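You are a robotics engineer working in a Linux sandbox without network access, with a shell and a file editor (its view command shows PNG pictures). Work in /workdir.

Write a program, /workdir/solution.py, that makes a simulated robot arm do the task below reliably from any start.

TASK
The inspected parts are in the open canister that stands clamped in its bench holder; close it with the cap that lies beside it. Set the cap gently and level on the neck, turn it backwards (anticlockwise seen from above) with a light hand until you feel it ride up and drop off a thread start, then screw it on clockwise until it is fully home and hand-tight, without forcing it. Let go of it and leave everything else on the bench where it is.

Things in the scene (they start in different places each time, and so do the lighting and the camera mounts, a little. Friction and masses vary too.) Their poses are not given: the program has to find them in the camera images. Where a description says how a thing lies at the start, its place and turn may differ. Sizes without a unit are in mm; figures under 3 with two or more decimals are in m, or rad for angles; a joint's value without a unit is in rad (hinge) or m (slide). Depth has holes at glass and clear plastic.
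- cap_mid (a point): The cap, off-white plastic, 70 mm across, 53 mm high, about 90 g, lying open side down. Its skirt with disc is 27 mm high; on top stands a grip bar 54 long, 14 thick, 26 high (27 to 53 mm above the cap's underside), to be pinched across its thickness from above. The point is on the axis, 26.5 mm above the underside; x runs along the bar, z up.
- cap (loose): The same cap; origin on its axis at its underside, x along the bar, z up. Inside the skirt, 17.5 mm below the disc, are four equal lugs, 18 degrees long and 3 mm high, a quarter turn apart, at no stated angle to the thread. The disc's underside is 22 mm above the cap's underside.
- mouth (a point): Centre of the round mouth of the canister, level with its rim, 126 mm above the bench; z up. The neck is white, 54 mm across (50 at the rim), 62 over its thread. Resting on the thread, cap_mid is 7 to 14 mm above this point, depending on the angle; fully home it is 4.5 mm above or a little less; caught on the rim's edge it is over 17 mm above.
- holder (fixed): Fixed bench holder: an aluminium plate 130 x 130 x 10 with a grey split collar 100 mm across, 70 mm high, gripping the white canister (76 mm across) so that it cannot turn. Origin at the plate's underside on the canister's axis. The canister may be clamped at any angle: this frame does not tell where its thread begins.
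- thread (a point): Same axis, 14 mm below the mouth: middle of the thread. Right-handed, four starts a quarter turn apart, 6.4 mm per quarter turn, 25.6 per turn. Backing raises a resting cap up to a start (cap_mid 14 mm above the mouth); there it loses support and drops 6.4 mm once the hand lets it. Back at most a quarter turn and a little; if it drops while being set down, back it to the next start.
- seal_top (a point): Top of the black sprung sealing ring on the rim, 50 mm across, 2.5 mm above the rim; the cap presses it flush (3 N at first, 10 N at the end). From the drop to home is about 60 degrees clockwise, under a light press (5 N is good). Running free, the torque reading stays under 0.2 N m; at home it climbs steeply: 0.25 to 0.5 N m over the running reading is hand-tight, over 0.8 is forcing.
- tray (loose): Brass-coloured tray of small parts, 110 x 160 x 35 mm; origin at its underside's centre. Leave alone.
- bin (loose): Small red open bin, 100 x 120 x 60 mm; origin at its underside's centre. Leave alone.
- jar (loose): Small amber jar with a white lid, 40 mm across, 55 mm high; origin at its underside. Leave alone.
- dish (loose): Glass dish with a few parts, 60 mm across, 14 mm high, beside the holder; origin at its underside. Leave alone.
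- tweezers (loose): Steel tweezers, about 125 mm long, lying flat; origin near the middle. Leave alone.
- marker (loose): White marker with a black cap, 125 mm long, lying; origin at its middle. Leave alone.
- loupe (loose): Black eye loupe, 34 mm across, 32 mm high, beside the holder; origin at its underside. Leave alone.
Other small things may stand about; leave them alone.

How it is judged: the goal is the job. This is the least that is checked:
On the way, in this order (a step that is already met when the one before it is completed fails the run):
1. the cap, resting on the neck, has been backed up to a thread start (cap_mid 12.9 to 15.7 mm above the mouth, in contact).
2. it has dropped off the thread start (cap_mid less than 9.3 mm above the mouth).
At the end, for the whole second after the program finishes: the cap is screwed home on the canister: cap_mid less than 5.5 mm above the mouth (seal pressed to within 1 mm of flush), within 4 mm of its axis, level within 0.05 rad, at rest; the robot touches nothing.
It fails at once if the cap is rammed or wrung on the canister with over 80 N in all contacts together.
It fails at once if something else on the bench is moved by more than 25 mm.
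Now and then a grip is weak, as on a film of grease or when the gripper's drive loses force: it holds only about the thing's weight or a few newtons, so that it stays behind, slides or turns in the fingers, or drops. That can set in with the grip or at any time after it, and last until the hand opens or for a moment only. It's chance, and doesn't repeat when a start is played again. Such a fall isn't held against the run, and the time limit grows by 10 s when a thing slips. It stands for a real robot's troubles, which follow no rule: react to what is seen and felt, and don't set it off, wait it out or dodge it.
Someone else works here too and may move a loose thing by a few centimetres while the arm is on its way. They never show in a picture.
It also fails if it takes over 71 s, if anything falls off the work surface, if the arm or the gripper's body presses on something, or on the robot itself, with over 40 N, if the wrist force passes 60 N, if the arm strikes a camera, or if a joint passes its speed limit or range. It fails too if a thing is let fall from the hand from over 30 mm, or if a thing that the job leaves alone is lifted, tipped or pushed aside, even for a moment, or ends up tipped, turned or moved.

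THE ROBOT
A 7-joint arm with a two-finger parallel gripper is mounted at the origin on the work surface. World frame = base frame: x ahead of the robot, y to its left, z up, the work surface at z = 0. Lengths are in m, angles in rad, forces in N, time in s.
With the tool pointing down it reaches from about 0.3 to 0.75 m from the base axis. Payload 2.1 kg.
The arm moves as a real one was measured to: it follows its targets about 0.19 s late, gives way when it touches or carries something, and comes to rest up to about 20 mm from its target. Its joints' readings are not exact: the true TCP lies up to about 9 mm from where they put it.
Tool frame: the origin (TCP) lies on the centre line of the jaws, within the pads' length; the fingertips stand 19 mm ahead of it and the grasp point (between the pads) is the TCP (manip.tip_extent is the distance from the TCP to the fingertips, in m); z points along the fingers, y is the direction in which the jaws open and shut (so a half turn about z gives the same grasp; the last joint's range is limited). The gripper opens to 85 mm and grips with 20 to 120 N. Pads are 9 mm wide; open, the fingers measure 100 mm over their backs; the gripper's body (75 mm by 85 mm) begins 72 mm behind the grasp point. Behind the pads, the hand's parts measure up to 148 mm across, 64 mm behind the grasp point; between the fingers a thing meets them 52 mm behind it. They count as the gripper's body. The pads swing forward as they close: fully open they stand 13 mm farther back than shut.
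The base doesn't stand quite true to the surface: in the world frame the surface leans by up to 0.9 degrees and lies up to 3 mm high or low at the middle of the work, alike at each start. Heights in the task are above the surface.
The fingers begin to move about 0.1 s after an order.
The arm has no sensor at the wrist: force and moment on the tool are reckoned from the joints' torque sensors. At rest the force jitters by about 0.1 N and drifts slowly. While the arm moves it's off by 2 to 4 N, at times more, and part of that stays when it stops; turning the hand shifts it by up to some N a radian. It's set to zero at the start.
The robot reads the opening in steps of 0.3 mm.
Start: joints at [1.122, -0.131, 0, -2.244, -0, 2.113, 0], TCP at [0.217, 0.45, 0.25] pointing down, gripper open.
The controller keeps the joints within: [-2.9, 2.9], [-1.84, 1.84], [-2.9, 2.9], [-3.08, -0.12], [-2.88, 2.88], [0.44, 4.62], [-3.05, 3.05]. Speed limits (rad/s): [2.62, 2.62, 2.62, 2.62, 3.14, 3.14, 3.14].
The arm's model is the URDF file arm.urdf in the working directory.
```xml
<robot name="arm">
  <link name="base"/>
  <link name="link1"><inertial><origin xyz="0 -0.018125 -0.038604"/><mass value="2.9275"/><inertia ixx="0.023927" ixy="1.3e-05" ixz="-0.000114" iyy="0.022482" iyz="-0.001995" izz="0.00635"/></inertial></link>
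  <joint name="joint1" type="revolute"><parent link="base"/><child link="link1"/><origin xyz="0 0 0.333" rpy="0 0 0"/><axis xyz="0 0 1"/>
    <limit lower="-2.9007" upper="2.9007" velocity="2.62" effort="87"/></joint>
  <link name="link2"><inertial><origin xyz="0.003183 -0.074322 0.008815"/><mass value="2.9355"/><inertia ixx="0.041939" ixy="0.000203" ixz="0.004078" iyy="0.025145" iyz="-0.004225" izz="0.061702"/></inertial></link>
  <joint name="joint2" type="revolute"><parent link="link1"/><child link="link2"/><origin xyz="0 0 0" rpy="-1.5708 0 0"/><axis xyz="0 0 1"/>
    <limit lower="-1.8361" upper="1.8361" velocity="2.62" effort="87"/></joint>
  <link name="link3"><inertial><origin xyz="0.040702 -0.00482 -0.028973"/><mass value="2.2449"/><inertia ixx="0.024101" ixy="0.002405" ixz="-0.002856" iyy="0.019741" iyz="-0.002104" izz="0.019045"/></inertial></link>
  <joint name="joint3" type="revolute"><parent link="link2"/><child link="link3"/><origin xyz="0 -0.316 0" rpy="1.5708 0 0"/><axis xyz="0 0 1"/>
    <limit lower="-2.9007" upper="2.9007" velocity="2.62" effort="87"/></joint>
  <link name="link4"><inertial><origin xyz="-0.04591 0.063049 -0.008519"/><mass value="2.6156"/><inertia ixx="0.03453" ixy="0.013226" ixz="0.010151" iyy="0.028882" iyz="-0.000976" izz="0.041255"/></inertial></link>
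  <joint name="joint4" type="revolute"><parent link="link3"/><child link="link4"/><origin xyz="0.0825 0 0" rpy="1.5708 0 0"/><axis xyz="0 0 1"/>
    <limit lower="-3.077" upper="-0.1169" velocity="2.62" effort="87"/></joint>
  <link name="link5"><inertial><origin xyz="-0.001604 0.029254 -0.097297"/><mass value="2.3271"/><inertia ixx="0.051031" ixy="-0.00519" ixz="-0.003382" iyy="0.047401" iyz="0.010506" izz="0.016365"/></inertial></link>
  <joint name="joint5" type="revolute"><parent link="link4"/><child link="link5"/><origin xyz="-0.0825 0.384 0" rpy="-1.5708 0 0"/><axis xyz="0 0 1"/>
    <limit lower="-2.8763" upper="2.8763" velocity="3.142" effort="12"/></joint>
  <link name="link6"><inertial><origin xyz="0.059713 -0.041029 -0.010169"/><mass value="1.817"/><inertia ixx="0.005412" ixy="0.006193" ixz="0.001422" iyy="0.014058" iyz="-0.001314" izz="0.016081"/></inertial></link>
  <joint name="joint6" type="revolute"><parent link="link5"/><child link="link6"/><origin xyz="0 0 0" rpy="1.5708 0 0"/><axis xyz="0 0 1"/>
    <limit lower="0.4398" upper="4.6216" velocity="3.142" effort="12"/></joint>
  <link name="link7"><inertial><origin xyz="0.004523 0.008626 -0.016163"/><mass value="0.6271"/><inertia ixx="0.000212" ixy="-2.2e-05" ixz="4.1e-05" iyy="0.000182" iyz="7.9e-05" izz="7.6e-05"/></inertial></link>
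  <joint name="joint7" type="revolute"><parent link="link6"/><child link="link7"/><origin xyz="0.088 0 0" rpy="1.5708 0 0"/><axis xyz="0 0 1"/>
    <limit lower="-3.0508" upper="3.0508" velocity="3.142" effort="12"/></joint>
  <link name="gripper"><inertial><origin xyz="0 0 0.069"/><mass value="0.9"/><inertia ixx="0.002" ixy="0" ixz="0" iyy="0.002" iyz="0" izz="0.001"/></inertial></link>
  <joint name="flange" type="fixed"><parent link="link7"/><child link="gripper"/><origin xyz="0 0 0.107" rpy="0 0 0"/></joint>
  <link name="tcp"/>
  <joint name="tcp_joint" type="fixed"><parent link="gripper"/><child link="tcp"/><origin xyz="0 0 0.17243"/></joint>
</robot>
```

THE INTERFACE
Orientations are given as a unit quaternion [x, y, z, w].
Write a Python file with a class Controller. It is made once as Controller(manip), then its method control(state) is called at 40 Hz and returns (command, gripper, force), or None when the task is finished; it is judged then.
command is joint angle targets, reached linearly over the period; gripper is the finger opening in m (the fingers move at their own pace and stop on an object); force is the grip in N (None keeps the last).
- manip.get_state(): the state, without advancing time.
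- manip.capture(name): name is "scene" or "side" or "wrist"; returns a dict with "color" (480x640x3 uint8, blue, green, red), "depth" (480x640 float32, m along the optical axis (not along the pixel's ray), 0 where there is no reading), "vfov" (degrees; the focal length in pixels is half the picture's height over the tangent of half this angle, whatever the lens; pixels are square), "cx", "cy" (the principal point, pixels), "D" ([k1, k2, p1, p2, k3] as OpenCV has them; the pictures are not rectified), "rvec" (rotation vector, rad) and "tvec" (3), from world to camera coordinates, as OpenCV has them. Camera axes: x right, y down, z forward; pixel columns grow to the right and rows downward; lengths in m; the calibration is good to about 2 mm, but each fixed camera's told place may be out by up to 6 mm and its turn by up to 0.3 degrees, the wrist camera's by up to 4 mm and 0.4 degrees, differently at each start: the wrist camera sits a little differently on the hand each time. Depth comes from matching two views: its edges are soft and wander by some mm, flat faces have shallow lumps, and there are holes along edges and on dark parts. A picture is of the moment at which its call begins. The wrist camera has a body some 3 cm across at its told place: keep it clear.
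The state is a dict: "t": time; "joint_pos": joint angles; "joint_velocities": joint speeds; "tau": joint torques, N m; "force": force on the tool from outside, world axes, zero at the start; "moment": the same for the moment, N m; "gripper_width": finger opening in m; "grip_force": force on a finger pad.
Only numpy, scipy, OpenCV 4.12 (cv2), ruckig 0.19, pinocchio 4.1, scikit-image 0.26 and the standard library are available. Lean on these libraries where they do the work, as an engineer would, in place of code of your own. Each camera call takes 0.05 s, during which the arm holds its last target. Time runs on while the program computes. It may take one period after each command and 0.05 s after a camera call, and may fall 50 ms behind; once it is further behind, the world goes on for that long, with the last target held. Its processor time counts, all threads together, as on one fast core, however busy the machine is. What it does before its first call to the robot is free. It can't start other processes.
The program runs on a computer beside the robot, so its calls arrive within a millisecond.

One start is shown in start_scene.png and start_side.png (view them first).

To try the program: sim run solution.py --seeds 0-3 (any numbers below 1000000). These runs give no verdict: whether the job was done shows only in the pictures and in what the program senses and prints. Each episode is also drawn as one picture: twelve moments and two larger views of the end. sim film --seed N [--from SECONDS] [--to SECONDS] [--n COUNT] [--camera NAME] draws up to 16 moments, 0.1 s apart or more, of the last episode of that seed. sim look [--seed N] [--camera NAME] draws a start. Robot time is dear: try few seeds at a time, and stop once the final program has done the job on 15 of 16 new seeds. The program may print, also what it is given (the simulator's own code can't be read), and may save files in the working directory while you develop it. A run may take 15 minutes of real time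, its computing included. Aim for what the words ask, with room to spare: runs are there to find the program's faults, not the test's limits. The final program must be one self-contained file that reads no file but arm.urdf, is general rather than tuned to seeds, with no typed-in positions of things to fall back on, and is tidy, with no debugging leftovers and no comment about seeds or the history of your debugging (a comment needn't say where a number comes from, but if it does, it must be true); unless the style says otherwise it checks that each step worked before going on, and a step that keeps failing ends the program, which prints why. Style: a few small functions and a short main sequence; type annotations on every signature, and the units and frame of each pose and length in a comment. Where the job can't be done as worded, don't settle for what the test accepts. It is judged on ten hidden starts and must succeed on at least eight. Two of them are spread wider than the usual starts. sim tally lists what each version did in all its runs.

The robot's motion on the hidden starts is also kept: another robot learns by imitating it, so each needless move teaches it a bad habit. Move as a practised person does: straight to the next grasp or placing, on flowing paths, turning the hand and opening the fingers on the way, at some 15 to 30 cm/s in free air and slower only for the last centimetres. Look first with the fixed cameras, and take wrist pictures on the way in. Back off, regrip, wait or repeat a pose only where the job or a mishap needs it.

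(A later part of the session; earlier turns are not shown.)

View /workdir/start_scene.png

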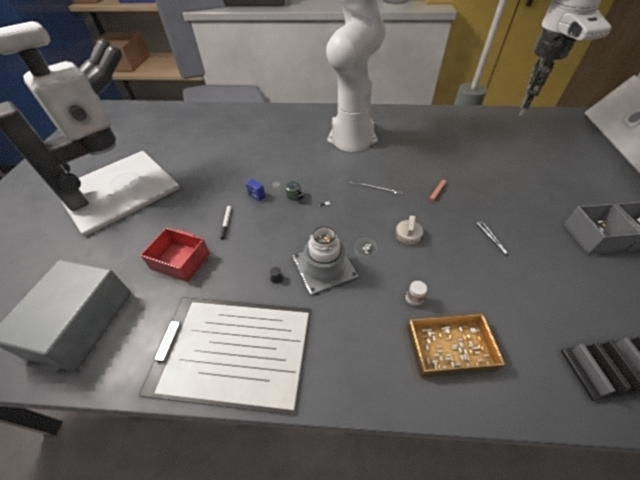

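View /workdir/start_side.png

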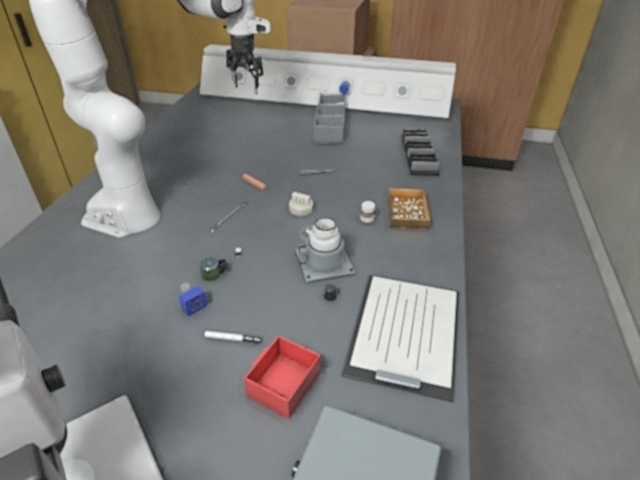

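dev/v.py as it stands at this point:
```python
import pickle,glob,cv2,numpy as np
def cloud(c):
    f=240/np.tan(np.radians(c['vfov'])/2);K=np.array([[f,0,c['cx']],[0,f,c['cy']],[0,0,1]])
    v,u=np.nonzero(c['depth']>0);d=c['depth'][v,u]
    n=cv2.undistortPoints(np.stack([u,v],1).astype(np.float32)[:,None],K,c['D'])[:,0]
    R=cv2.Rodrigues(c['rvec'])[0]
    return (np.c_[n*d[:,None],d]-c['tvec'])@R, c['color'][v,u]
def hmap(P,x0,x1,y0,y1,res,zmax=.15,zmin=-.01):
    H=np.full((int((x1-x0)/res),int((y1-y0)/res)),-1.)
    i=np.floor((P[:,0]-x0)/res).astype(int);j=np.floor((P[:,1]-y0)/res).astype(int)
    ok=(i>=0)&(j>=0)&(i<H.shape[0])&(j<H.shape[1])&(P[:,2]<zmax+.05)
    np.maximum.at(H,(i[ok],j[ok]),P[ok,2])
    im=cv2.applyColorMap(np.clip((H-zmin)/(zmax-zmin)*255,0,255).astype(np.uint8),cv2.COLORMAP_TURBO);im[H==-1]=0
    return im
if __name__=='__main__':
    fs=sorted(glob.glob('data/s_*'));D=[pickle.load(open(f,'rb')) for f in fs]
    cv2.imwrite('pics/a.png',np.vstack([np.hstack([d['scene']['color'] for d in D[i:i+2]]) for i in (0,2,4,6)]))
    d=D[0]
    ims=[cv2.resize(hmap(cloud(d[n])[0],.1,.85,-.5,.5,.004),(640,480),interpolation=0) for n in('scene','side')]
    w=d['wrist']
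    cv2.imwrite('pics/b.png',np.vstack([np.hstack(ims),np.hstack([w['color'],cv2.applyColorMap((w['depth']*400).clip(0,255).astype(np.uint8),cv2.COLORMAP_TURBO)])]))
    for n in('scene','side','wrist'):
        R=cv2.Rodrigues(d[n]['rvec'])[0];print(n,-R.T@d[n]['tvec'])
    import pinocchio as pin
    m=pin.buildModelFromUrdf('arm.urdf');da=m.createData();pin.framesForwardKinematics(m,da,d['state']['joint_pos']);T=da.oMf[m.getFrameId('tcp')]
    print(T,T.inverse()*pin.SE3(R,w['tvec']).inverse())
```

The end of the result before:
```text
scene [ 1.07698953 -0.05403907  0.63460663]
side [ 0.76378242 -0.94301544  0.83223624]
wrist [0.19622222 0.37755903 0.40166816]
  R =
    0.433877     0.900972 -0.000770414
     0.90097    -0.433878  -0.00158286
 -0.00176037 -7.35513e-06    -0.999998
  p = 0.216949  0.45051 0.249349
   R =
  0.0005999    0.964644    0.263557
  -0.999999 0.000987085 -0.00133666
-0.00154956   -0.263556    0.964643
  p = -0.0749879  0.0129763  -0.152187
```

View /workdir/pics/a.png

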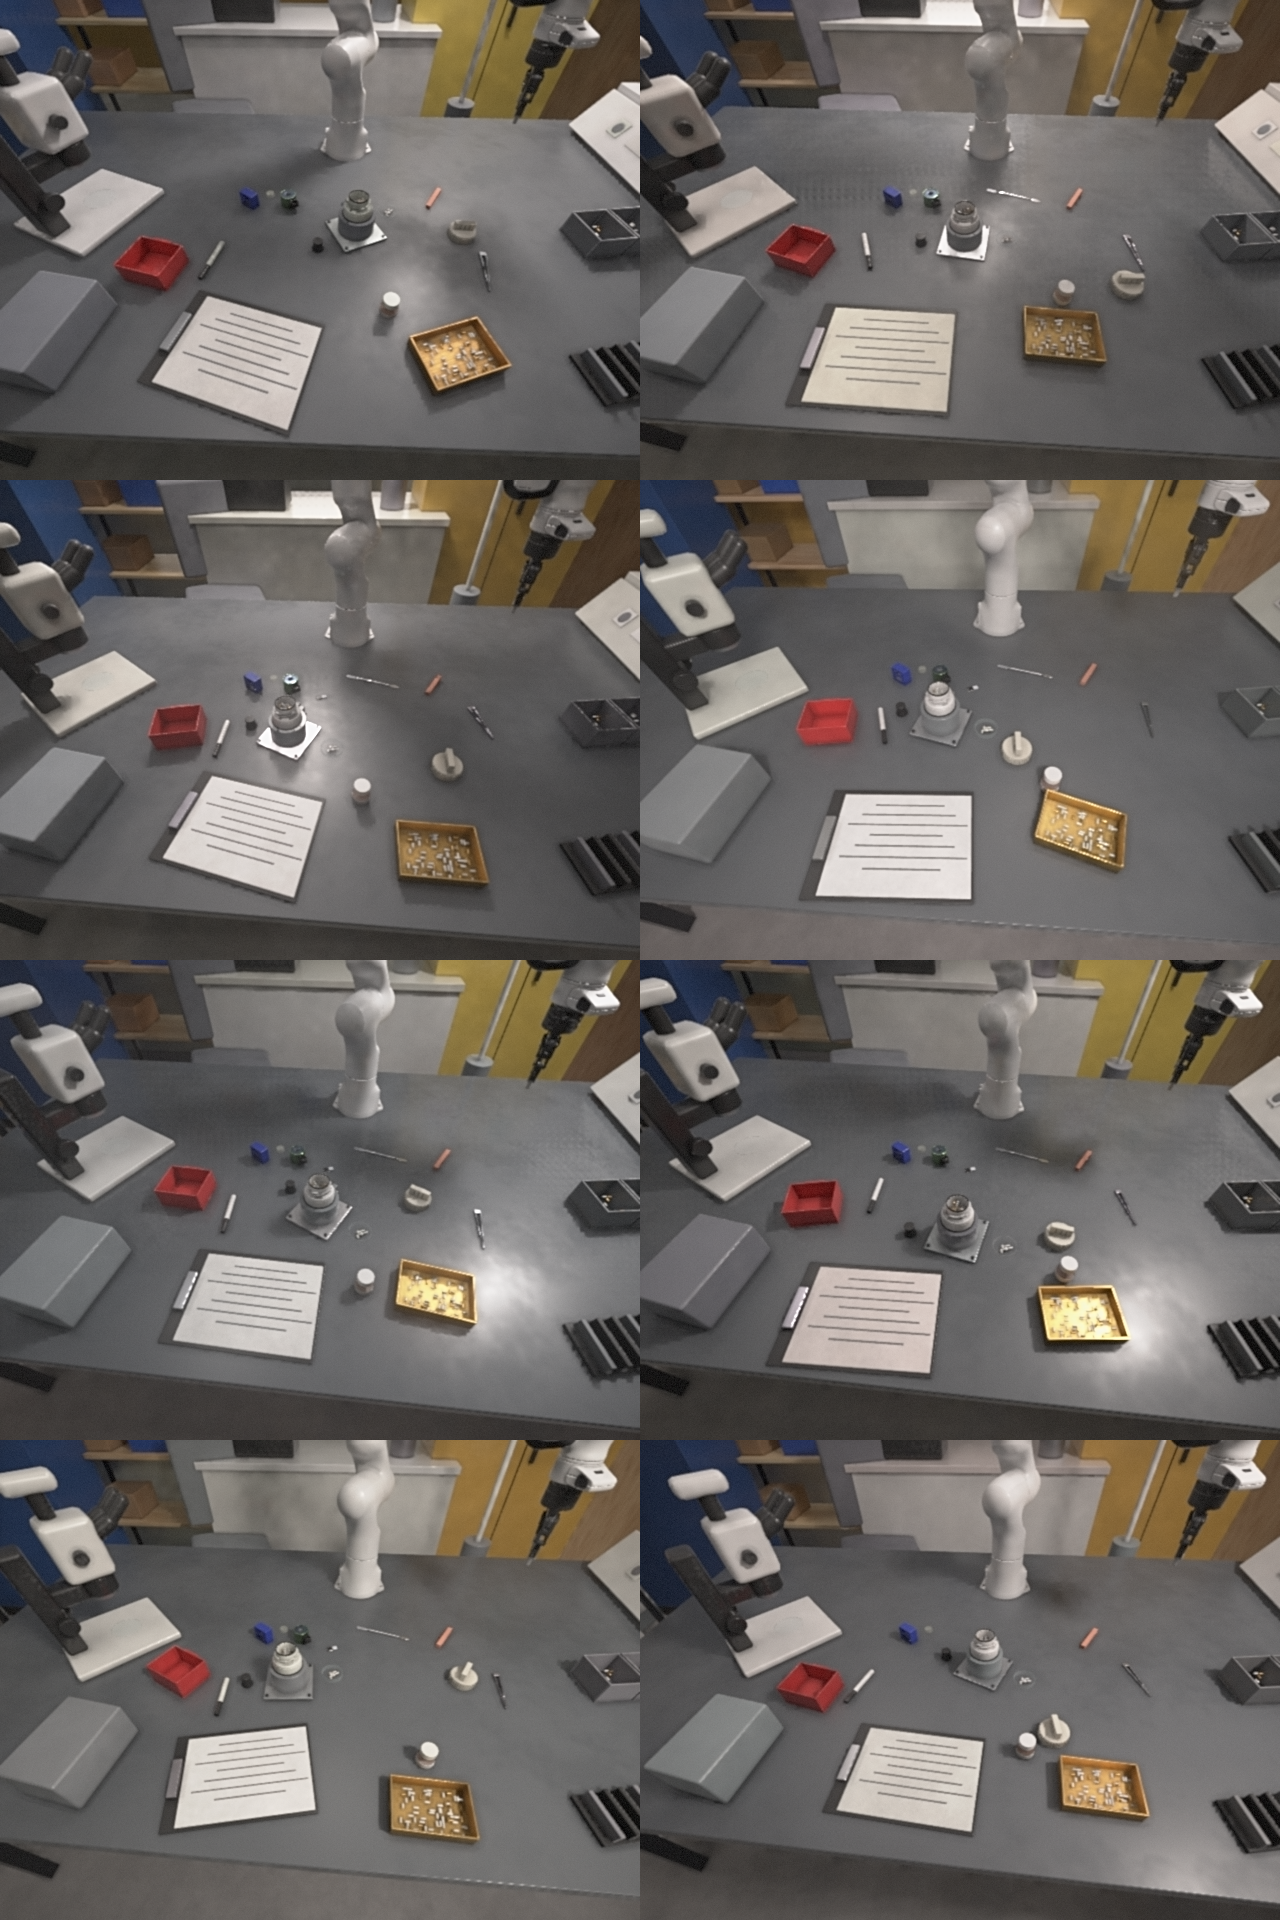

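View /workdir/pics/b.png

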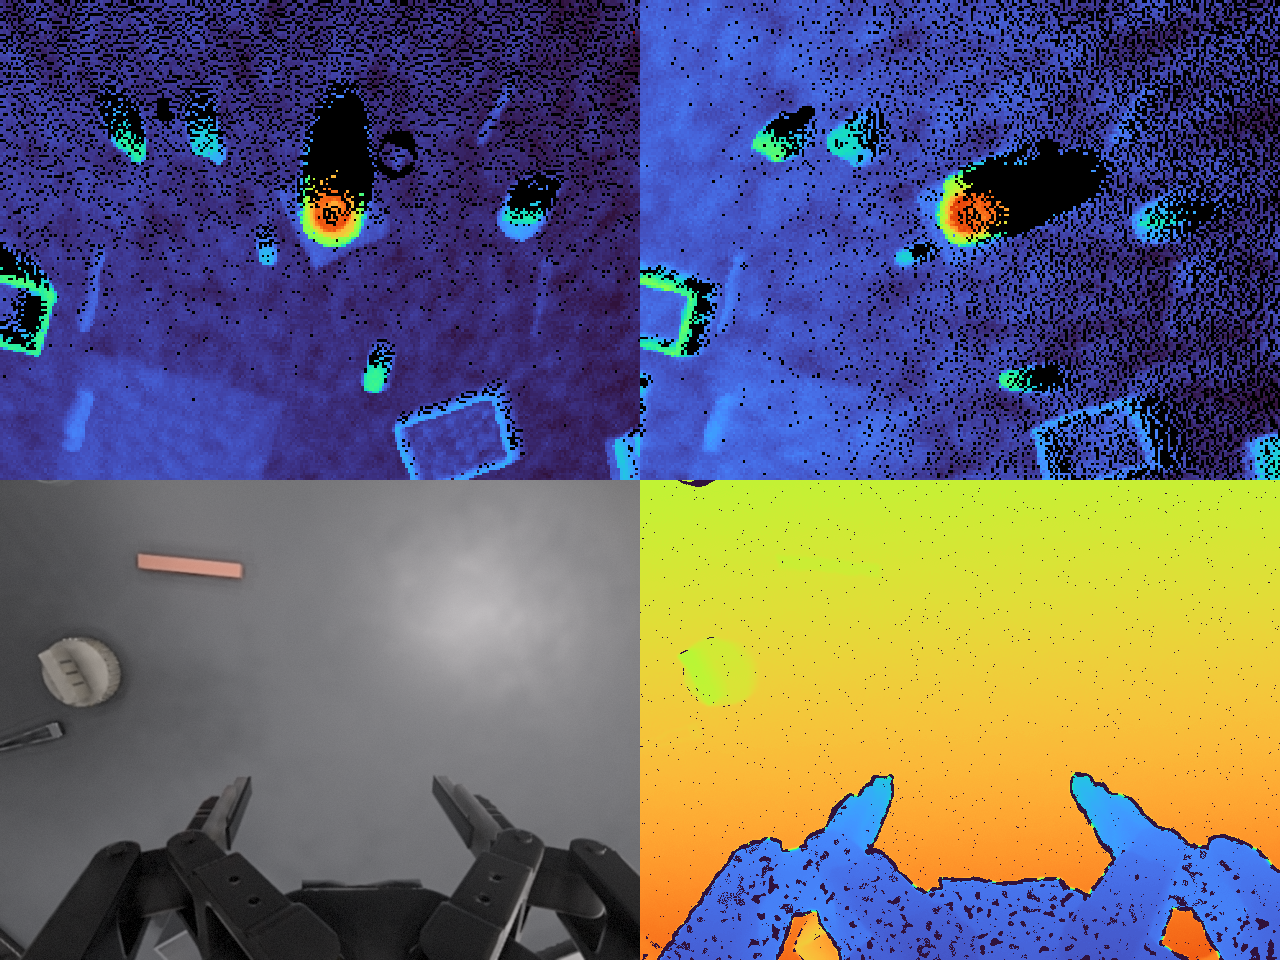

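```bash
cd /workdir; cat > dev/v2.py <<'E'
from v import *
fs=sorted(glob.glob('data/s_*'));D=[pickle.load(open(f,'rb')) for f in fs]
rows=[]
for d in D:
    r=[]
    for n in('scene','side'):
        P,C=cloud(d[n]);m=(P[:,0]>.2)&(P[:,0]<.8)&(abs(P[:,1])<.45)&(abs(P[:,2])<.03);Q=P[m][::5]
        A=np.c_[Q[:,:2],np.ones(len(Q))];k=np.ones(len(Q),bool)
        for tol in(.01,.005,.003,.003,.003):
            p=np.linalg.lstsq(A[k],Q[k,2],rcond=None)[0];k=abs(A@p-Q[:,2])<tol
        print(n,p.round(4),(p@[.5,0,1]).round(4))
        P[:,2]-=P[:,:2]@p[:2]+p[2]
        r.append(cv2.resize(hmap(P,.25,.7,-.2,.4,.004,.07,0),None,fx=3,fy=3,interpolation=0))
    rows.append(np.hstack(r))
cv2.imwrite('pics/a.png',np.vstack([np.hstack(rows[i:i+2]) for i in(0,2,4,6)]))
E
python3 dev/v2.py
```

View /workdir/pics/a.png

```text
scene [ 0.0004 -0.0068 -0.0037] -0.0035
side [-0.0028 -0.0089  0.0033] 0.0019
scene [ 0.0015 -0.0092  0.0042] 0.0049
side [ 0.0045 -0.0083 -0.0013] 0.001
scene [-0.0033 -0.0086  0.0083] 0.0066
side [-0.0004 -0.0067  0.0027] 0.0025
scene [-0.0035 -0.0081  0.0017] -0.0
side [-0.0006 -0.0087  0.0025] 0.0022
scene [-0.0033 -0.0067  0.0092] 0.0076
side [-0.0028 -0.0061  0.0068] 0.0054
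scene [-0.003  -0.0118  0.0032] 0.0017
side [ 0.0024 -0.0052  0.0082] 0.0094
scene [ 0.0008 -0.012   0.0015] 0.0019
side [ 0.0018 -0.0138 -0.0067] -0.0058
scene [ 0.0012 -0.0044 -0.004 ] -0.0034
side [ 0.0041 -0.0059 -0.001 ] 0.0011
```

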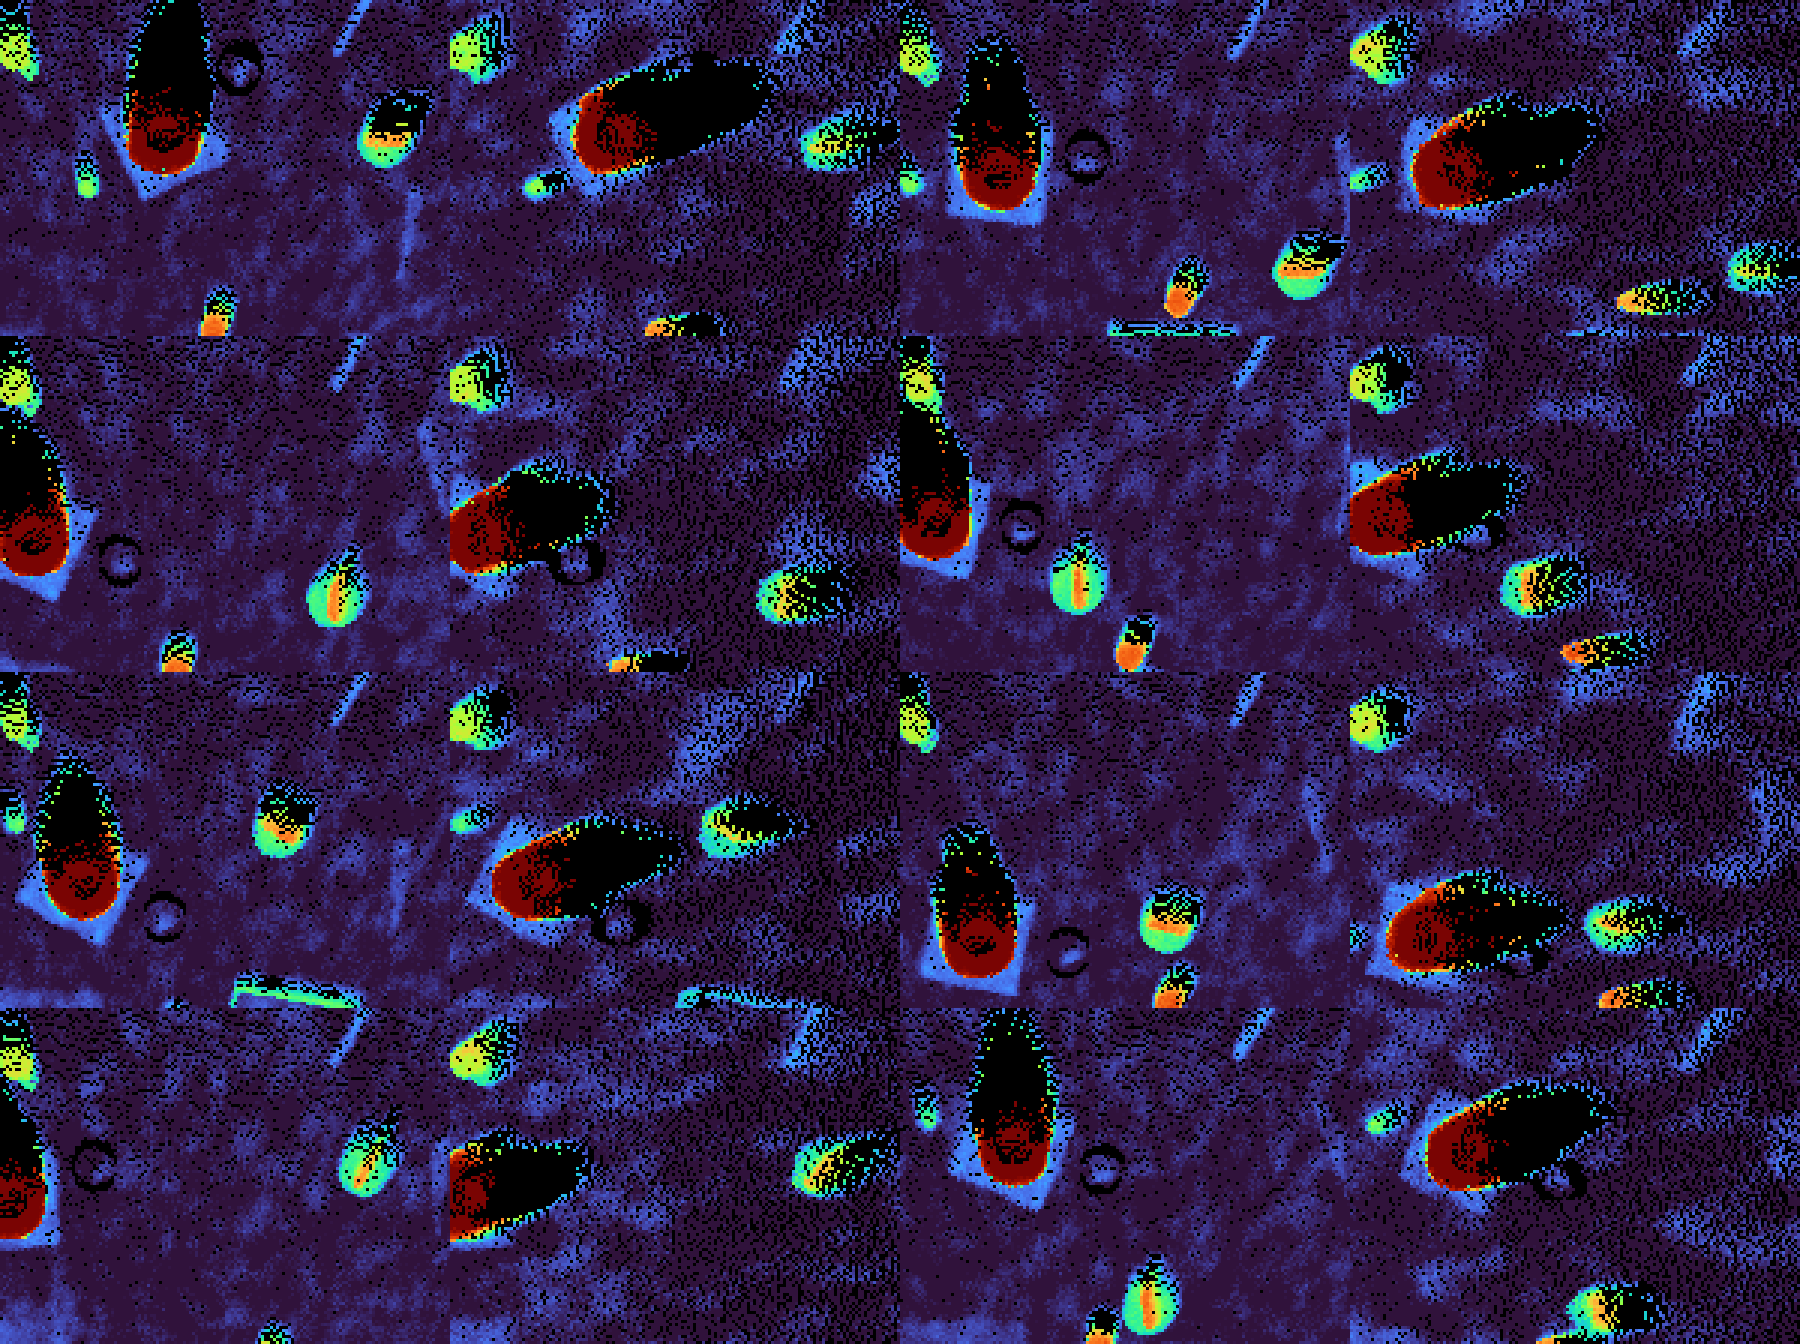

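```bash
cd /workdir; python3 -c "import matplotlib; print(matplotlib.__version__)"; cat > dev/v3.py <<'E'
from v import *
import pinocchio as pin
fs=sorted(glob.glob('data/s_*'));D=[pickle.load(open(f,'rb')) for f in fs]
m=pin.buildModelFromUrdf('arm.urdf');da=m.createData()
rows=[]
for d in D:
    pin.framesForwardKinematics(m,da,d['state']['joint_pos']);T=da.oMf[m.getFrameId('tcp')]
    P,C=cloud(d['wrist']);Q=(P-T.translation)@T.rotation*1000
    B=P[abs(P[:,2])<.015];p=np.linalg.lstsq(np.c_[B[:,:2]-[.2,.45],np.ones(len(B))],B[:,2],rcond=None)[0]
    k=(Q[:,2]<30)&(Q[:,2]>-45);Q=Q[k];C=C[k]
    out=[]
    for s in(-1,1):
        F=Q[(Q[:,1]*s>0)];top=np.percentile(F[:,2],99.5);G=F[(F[:,2]>top-18)&(F[:,2]<top-3)]
        out+=[top,np.percentile(G[:,0],10),np.median(G[:,0]),np.median(G[:,1])]
    print(np.round(out,1),p.round(4))
    im=np.zeros((400,1000,3),np.uint8)
    for q,c in zip(Q,C):
        cv2.circle(im,(int(350+q[1]*5),int(250+q[2]*5)),0,(255,255,255));cv2.circle(im,(int(850+q[0]*5),int(250+q[2]*5)),0,(0,255,255) if q[1]>0 else(255,255,0))
    cv2.line(im,(850,0),(850,400),(0,0,255));cv2.line(im,(350,0),(350,400),(0,0,255));cv2.line(im,(0,250),(1000,250),(0,0,255))
    rows.append(im)
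cv2.imwrite('pics/a.png',np.vstack([np.hstack(rows[i:i+2]) for i in(0,2,4)]))
E
python3 dev/v3.py
```

View /workdir/pics/a.png

```text
[ 22.8  -0.    8.4 -49.   19.2  -2.2   4.6  49.6] [0.017  0.0058 0.0013]
[ 22.3  -1.4   6.2 -52.1  24.9   1.1   8.4  47.3] [0.0176 0.0061 0.0029]
[ 23.4  -5.1   0.4 -47.9  25.9  -3.5   0.7  45.2] [ 0.0169  0.0062 -0.0024]
[ 21.7  -2.4   4.1 -50.   21.9  -1.3   4.7  48. ] [0.0153 0.0093 0.0049]
[ 22.3  -0.1   9.7 -52.4  21.5   0.2  10.3  46.2] [0.0203 0.0037 0.0018]
[ 25.7  -3.9   5.8 -52.   23.1  -6.8   1.3  47.6] [ 0.0143  0.0047 -0.0011]
[ 22.7  -1.    7.5 -52.7  23.1  -1.2   5.6  48.9] [0.0183 0.0054 0.0035]
[ 23.4   1.7   7.6 -51.   27.    1.3  11.6  48.9] [0.0119 0.006  0.0014]
Traceback (most recent call last):
  File "<string>", line 1, in <module>
    import matplotlib; print(matplotlib.__version__)
    ^^^^^^^^^^^^^^^^^
ModuleNotFoundError: No module named 'matplotlib'
```

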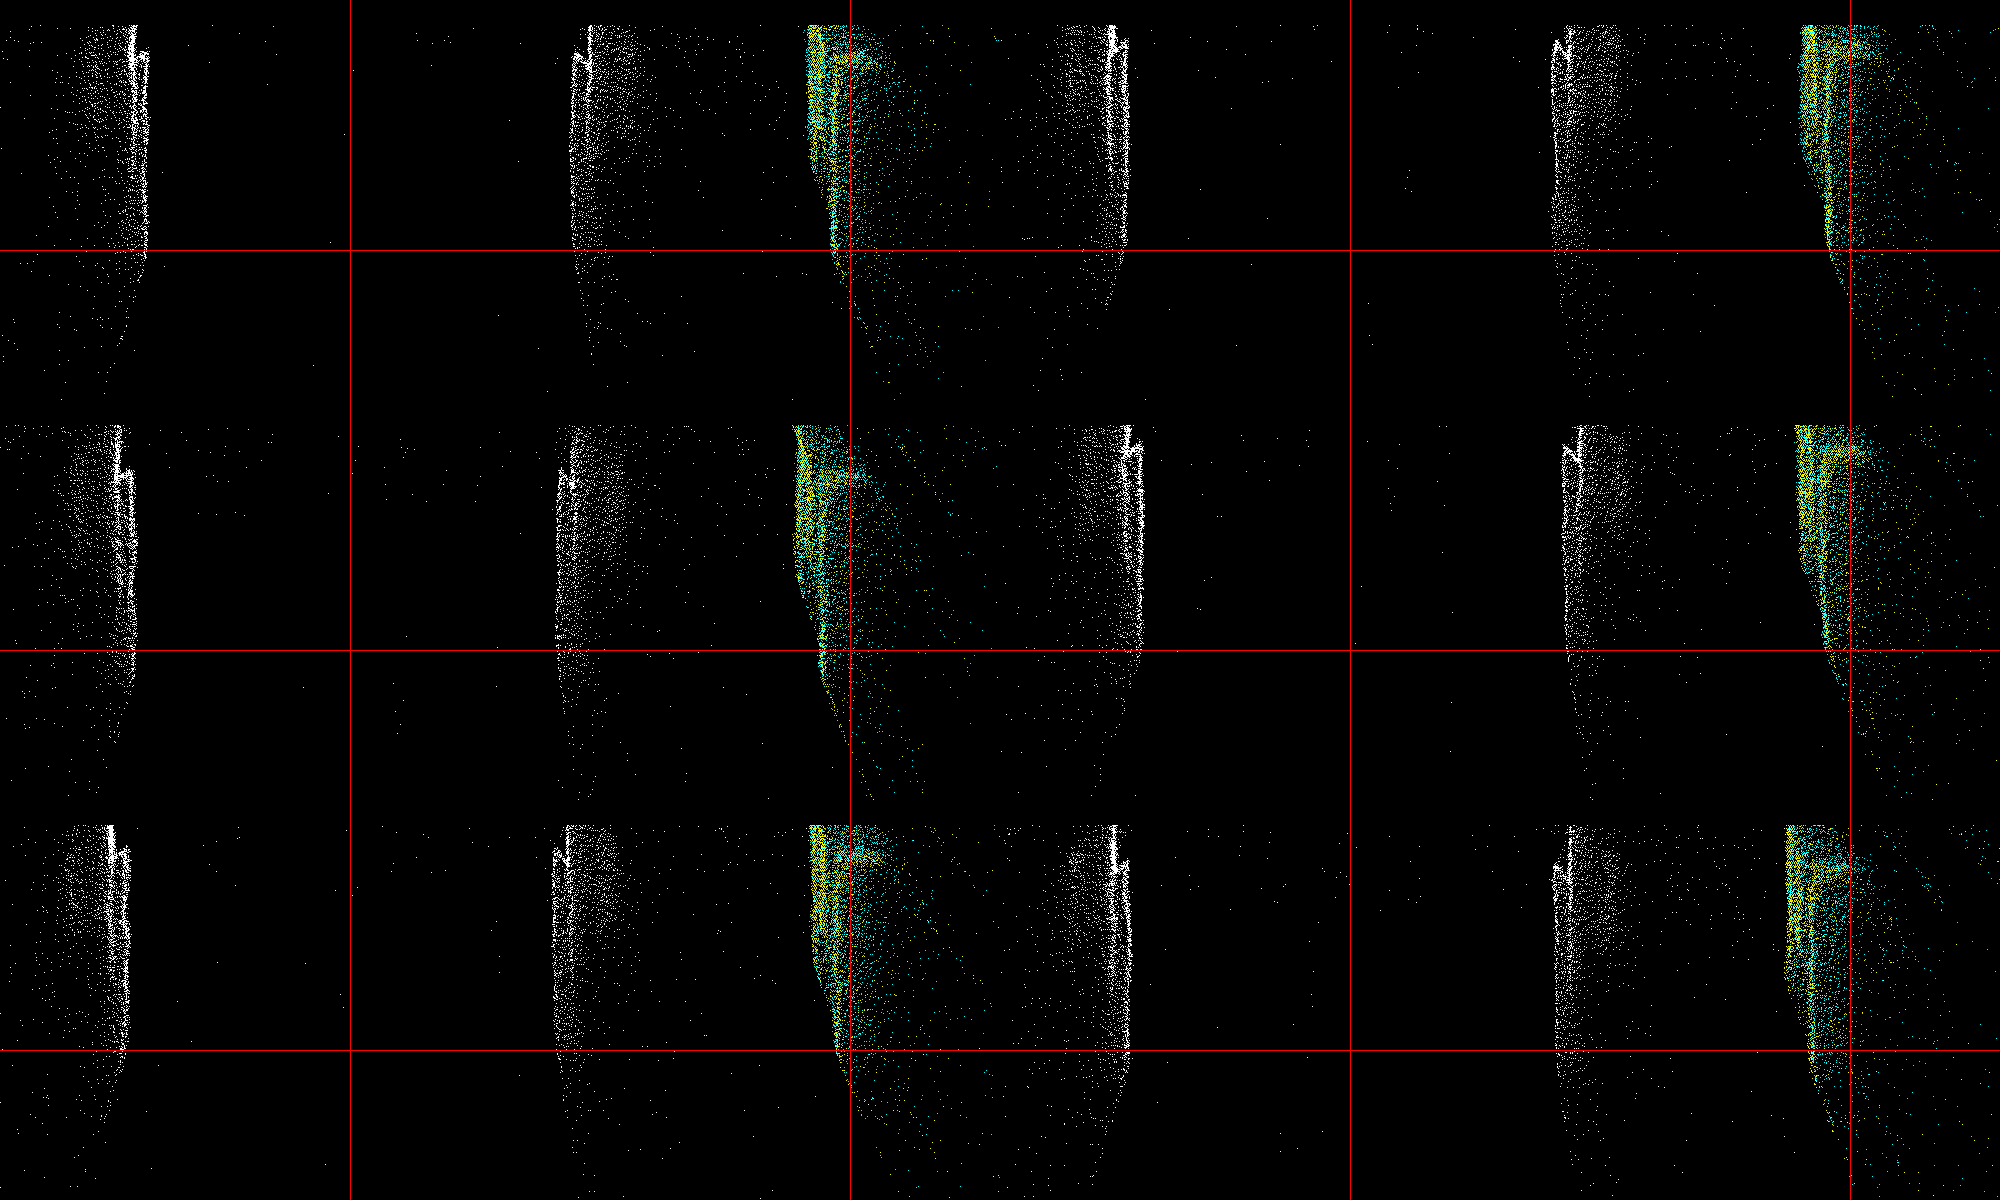

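```bash
cd /workdir; cat > dev/per.py <<'E'
import cv2, numpy as np
cv2.setNumThreads(1)
def cloud(c,step=1):
    f=240/np.tan(np.radians(c['vfov'])/2);K=np.array([[f,0,c['cx']],[0,f,c['cy']],[0,0,1]])
    dd=c['depth'][::step,::step]
    v,u=np.nonzero(dd>0);d=dd[v,u]
    n=cv2.undistortPoints(step*np.stack([u,v],1).astype(np.float32)[:,None],K,c['D'])[:,0]
    R=cv2.Rodrigues(c['rvec'])[0]
    return (np.c_[n*d[:,None],d]-c['tvec'])@R, c['color'][::step,::step][v,u]
def plane(P):
    Q=P[(abs(P[:,2])<.03)&(np.hypot(P[:,0],P[:,1])<.9)];Q=Q[::max(1,len(Q)//3000)]
    A=np.c_[Q[:,:2],np.ones(len(Q))];k=np.ones(len(Q),bool)
    for tol in(.01,.005,.003,.002,.002):
        p=np.linalg.lstsq(A[k],Q[k,2],rcond=None)[0];k=abs(A@p-Q[:,2])<tol
    return p
CELL=.004;O=np.array([.1,-.7]);SH=(175,350)
def hm(c):
    P,C=cloud(c);p=plane(P);h=P[:,2]-P[:,:2]@p[:2]-p[2]
    ij=np.floor((P[:,:2]-O)/CELL+.5).astype(int);k=(ij>=0).all(1)&(ij<SH).all(1)&(h<.2)
    H=np.full(SH,-1,np.float32);np.maximum.at(H,(ij[k,0],ij[k,1]),h[k].astype(np.float32))
    S=np.zeros(SH,bool);C=C[k];S[ij[k,0],ij[k,1]]=C.min(1)>.6*C.max(1)
    return H,S,p
def coarse(c):
    H,S,p=hm(c)
    x,y=np.mgrid[-20:21,-20:21]*CELL;r=np.hypot(x,y)
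    sh=lambda m,k:cv2.filter2D(m.astype(np.float32),-1,(k/k.sum()).astype(np.float32),borderType=cv2.BORDER_CONSTANT)
    s=sh((H>.09)&(H<.14),r<.034)+sh((H>.05)&(H<.1),(r>.038)&(r<.05))-2*sh(H>.04,(r>.062)&(r<.08))
    def best(s):
        i=np.unravel_index(s.argmax(),s.shape);t=s.copy();t[...,max(0,i[-2]-12):i[-2]+12,max(0,i[-1]-12):i[-1]+12]=-9
        return O+CELL*np.array(i[-2:]),i[0],s.max(),t.max()
    can=best(s);ss=[]
    base=sh((H>.018)&(H<.06)&S,r<.034)-sh(H>.018,(r>.04)&(r<.05))
    for a in np.arange(12)*np.pi/12:
        u,v=x*np.cos(a)+y*np.sin(a),-x*np.sin(a)+y*np.cos(a)
        ss.append(base+sh((H>.04)&(H<.062)&S,(abs(u)<.027)&(abs(v)<.007))-sh(H>.04,(r<.035)&(abs(v)>.011)))
    return can,best(np.array(ss)),p
if __name__=='__main__':
    import glob,pickle,time
    for f in sorted(glob.glob('data/s_*')):
        d=pickle.load(open(f,'rb'))
        for n in('scene','side'):
            t=time.time();a,b,p=coarse(d[n]);print(n,a[0],np.round(a[2:],2),b[0],b[1]*15,np.round(b[2:],2),round(time.time()-t,3))
E
python3 dev/per.py
cat dev/per.py | sed '/__main__/,$d' > dev/ex.py; cat >> dev/ex.py <<'E'
import pinocchio as pin,pickle
M=pin.buildModelFromUrdf('arm.urdf');DA=M.createData();F=M.getFrameId('tcp')
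def fk(q):
    pin.framesForwardKinematics(M,DA,q);return DA.oMf[F].copy()
def ik(x,q):
    T=pin.SE3(pin.rpy.rpyToMatrix(np.pi,0,x[3]),x[:3].copy());q=q.copy();I=[0,1,3,4,5,6]
    for _ in range(4):
        e=pin.log6(fk(q).inverse()*T).vector;J=pin.computeFrameJacobian(M,DA,q,F)
        q[I]+=np.linalg.solve(J[:,I],e)
    return q
class Controller:
    def __init__(s,m):
        s.m=m;s.log=[];s.pics=[];s.g=s.main();s.w=.085
    def control(s,st):
        s.st=st
        try: next(s.g)
        except StopIteration:
            pickle.dump((s.log,s.pics),open('data/ex.pkl','wb'));return None
        s.log.append((st,s.q.copy()));return s.q,s.w,60
    def mv(s,x,T,hold=0):
        x=np.array(x,float);x0=s.x.copy();n=int(T*40)
        for i in range(1,n+1+int(hold*40)):
            u=min(1,i/n);s.x=x0+(x-x0)*(3*u*u-2*u**3);s.q=ik(s.x,s.q);yield
    def pic(s): s.pics.append((s.m.get_state(),s.m.capture('wrist')))
    def main(s):
        s.q=s.st['joint_pos'].copy();s.x=np.r_[fk(s.q).translation,1.122];s.pic()
        can,cap,p=coarse(s.m.capture('scene'));a=cap[1]*np.pi/12
        a=(a-1+np.pi/2)%np.pi-np.pi/2+1;s.w=.045
        yield from s.mv([*cap[0],.13,a],1.5,1);s.pic()
        yield from s.mv([*cap[0],.095,a],.6,1);s.pic()
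        yield from s.mv([*cap[0],.24,a],1)
        yield from s.mv([*(can[0]+[0,.08]),.23,0],1,.5);s.pic()
        yield from s.mv([*can[0],.22,0],1,1);s.pic()
        b=s.x.copy()
        for d in([0,0,-.03,0],[.02,0,0,0],[0,.02,0,0],[0,0,0,1.5]):
            yield from s.mv(b+d,2,.7);s.pic()
            yield from s.mv(b,2,.7)
E
sim run dev/ex.py --seeds 0
```

```text
scene [0.432 0.02 ] [1.29 0.86] [0.44  0.312] 90 [1.57 1.08] 0.157
side [ 0.736 -0.584] [1.28 1.19] [ 0.328 -0.292] 45 [1.01 0.97] 0.145
scene [ 0.48  -0.068] [1.3  1.02] [0.616 0.332] 90 [1.59 1.06] 0.147
side [ 0.476 -0.068] [1.28 1.11] [ 0.312 -0.168] 90 [0.93 0.93] 0.147
scene [ 0.52  -0.156] [1.35 0.87] [0.604 0.248] 0 [1.77 1.16] 0.145
side [ 0.516 -0.16 ] [1.4  0.83] [0.6   0.248] 0 [1.18 0.96] 0.146
scene [ 0.5   -0.152] [1.32 0.76] [0.584 0.036] 0 [1.84 0.96] 0.147
side [ 0.496 -0.156] [1.37 1.04] [0.588 0.036] 0 [1.35 1.01] 0.145
scene [ 0.528 -0.088] [1.37 0.8 ] [0.464 0.176] 60 [1.33 1.  ] 0.144
side [ 0.532 -0.092] [1.3 0.9] [ 0.324 -0.296] 60 [1.11 1.02] 0.142
scene [ 0.608 -0.096] [1.49 0.78] [0.588 0.156] 75 [1.62 0.94] 0.143
side [ 0.732 -0.584] [1.48 1.33] [0.588 0.152] 60 [1.14 0.98] 0.141
scene [ 0.508 -0.188] [1.34 1.11] [0.464 0.288] 150 [1.51 1.08] 0.141
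side [ 0.508 -0.188] [1.36 1.27] [ 0.312 -0.168] 75 [1.1  1.09] 0.142
scene [ 0.436 -0.048] [1.24 0.78] [0.652 0.132] 0 [1.87 0.94] 0.141
side [ 0.444 -0.048] [1.33 1.21] [0.656 0.132] 0 [1.22 0.91] 0.141
seed 0: ran (32.11 s, 0.11 s of it while the program computed)
  peaks (forces smoothed over 0.04 s; joint_speed as a share of its limit): {'wrist_N': 1.51, 'joint_speed': 0.35}
seed 0 drawn, picture: /workdir/pics/film_9_0.png
1 run
```

```bash
cd /workdir; ls data dev; cat > dev/plot.py <<'E'
import cv2,numpy as np
COL=[(0,0,220),(0,150,0),(220,0,0),(0,140,220),(180,0,180),(150,150,0),(0,0,0)]
def plot(t,panels,fn,W=1600,H=190):
    ims=[]
    for name,Y in panels:
        Y=np.asarray(Y,float).reshape(len(t),-1);im=np.full((H,W,3),255,np.uint8);lo,hi=np.nanmin(Y),np.nanmax(Y);hi+=1e-9
        X=lambda a:60+(a-t[0])/(t[-1]-t[0])*(W-70);Z=lambda y:H-15-(y-lo)/(hi-lo)*(H-25)
        for a in np.arange(np.ceil(t[0]),t[-1]):
            cv2.line(im,(int(X(a)),0),(int(X(a)),H),(225,225,225));cv2.putText(im,'%d'%a,(int(X(a)),H-2),0,.35,(0,0,0))
        for y in np.linspace(lo,hi,5):
            cv2.line(im,(60,int(Z(y))),(W,int(Z(y))),(225,225,225));cv2.putText(im,'%.4g'%y,(0,int(Z(y))+4),0,.38,(0,0,0))
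        for k in range(Y.shape[1]): cv2.polylines(im,[np.c_[X(t),Z(np.nan_to_num(Y[:,k],nan=lo))].astype(np.int32)],False,COL[k%7],1,cv2.LINE_AA)
        cv2.putText(im,name,(70,16),0,.5,(0,0,0));ims.append(im)
    cv2.imwrite(fn,np.vstack(ims))
E
cat > dev/a1.py <<'E'
from ex import *
from plot import plot
log,pics=pickle.load(open('data/ex.pkl','rb'))
g=lambda k:np.array([s[k] for s,_ in log]);t=g('t');q=g('joint_pos');c=np.array([a for _,a in log])
P=np.array([fk(a).translation for a in q]);C=np.array([fk(a).translation for a in c])
plot(t,[('p',P),('cmd-p mm',(C-P)*1e3),('dq 1-4 mrad',(c-q)[:,:4]*1e3),('dq5-7',(c-q)[:,4:]*1e3),('qd',g('joint_velocities').clip(-.2,.2)),('F',g('force')),('M',g('moment'))],'pics/a.png')
v=np.gradient(q,t,axis=0);a=np.gradient(v,t,axis=0)
for j in range(7):
    k=abs(v[:,j])>.004
    if k.sum()>10:
        A=np.c_[v[k,j],np.sign(v[k,j]),np.ones(k.sum()),a[k,j]];p=np.linalg.lstsq(A,(c-q)[k,j],rcond=None)[0];print(j,p.round(4),(A@p-(c-q)[k,j]).std())
cv2.imwrite('pics/b.png',np.vstack([np.hstack([pics[i][1]['color'] for i in r]) for r in((1,2),(3,4))]))
E
python3 dev/a1.py
```

View /workdir/pics/a.png

View /workdir/pics/b.png

```text
data:
ex.pkl
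s_0.08988.pkl
s_0.10448.pkl
s_0.10706.pkl
s_0.13364.pkl
s_0.13391.pkl
s_0.14257.pkl
s_0.14287.pkl
s_0.15919.pkl

dev:
cap.py
ex.py
per.py
v.py
v2.py
v3.py
0 [ 0.1935  0.0067 -0.0035  0.0217] 0.0043565117665903645
1 [ 0.1861  0.0181 -0.0071  0.0329] 0.008001051786817244
2 [ 0.1353 -0.0008  0.007   0.0218] 0.0018334642013050518
3 [0.2085 0.0192 0.001  0.0292] 0.01015324519003794
5 [ 0.1809  0.0289 -0.0063  0.0197] 0.0057037322364726865
6 [0.2097 0.0199 0.0046 0.0165] 0.006314756448034133
```

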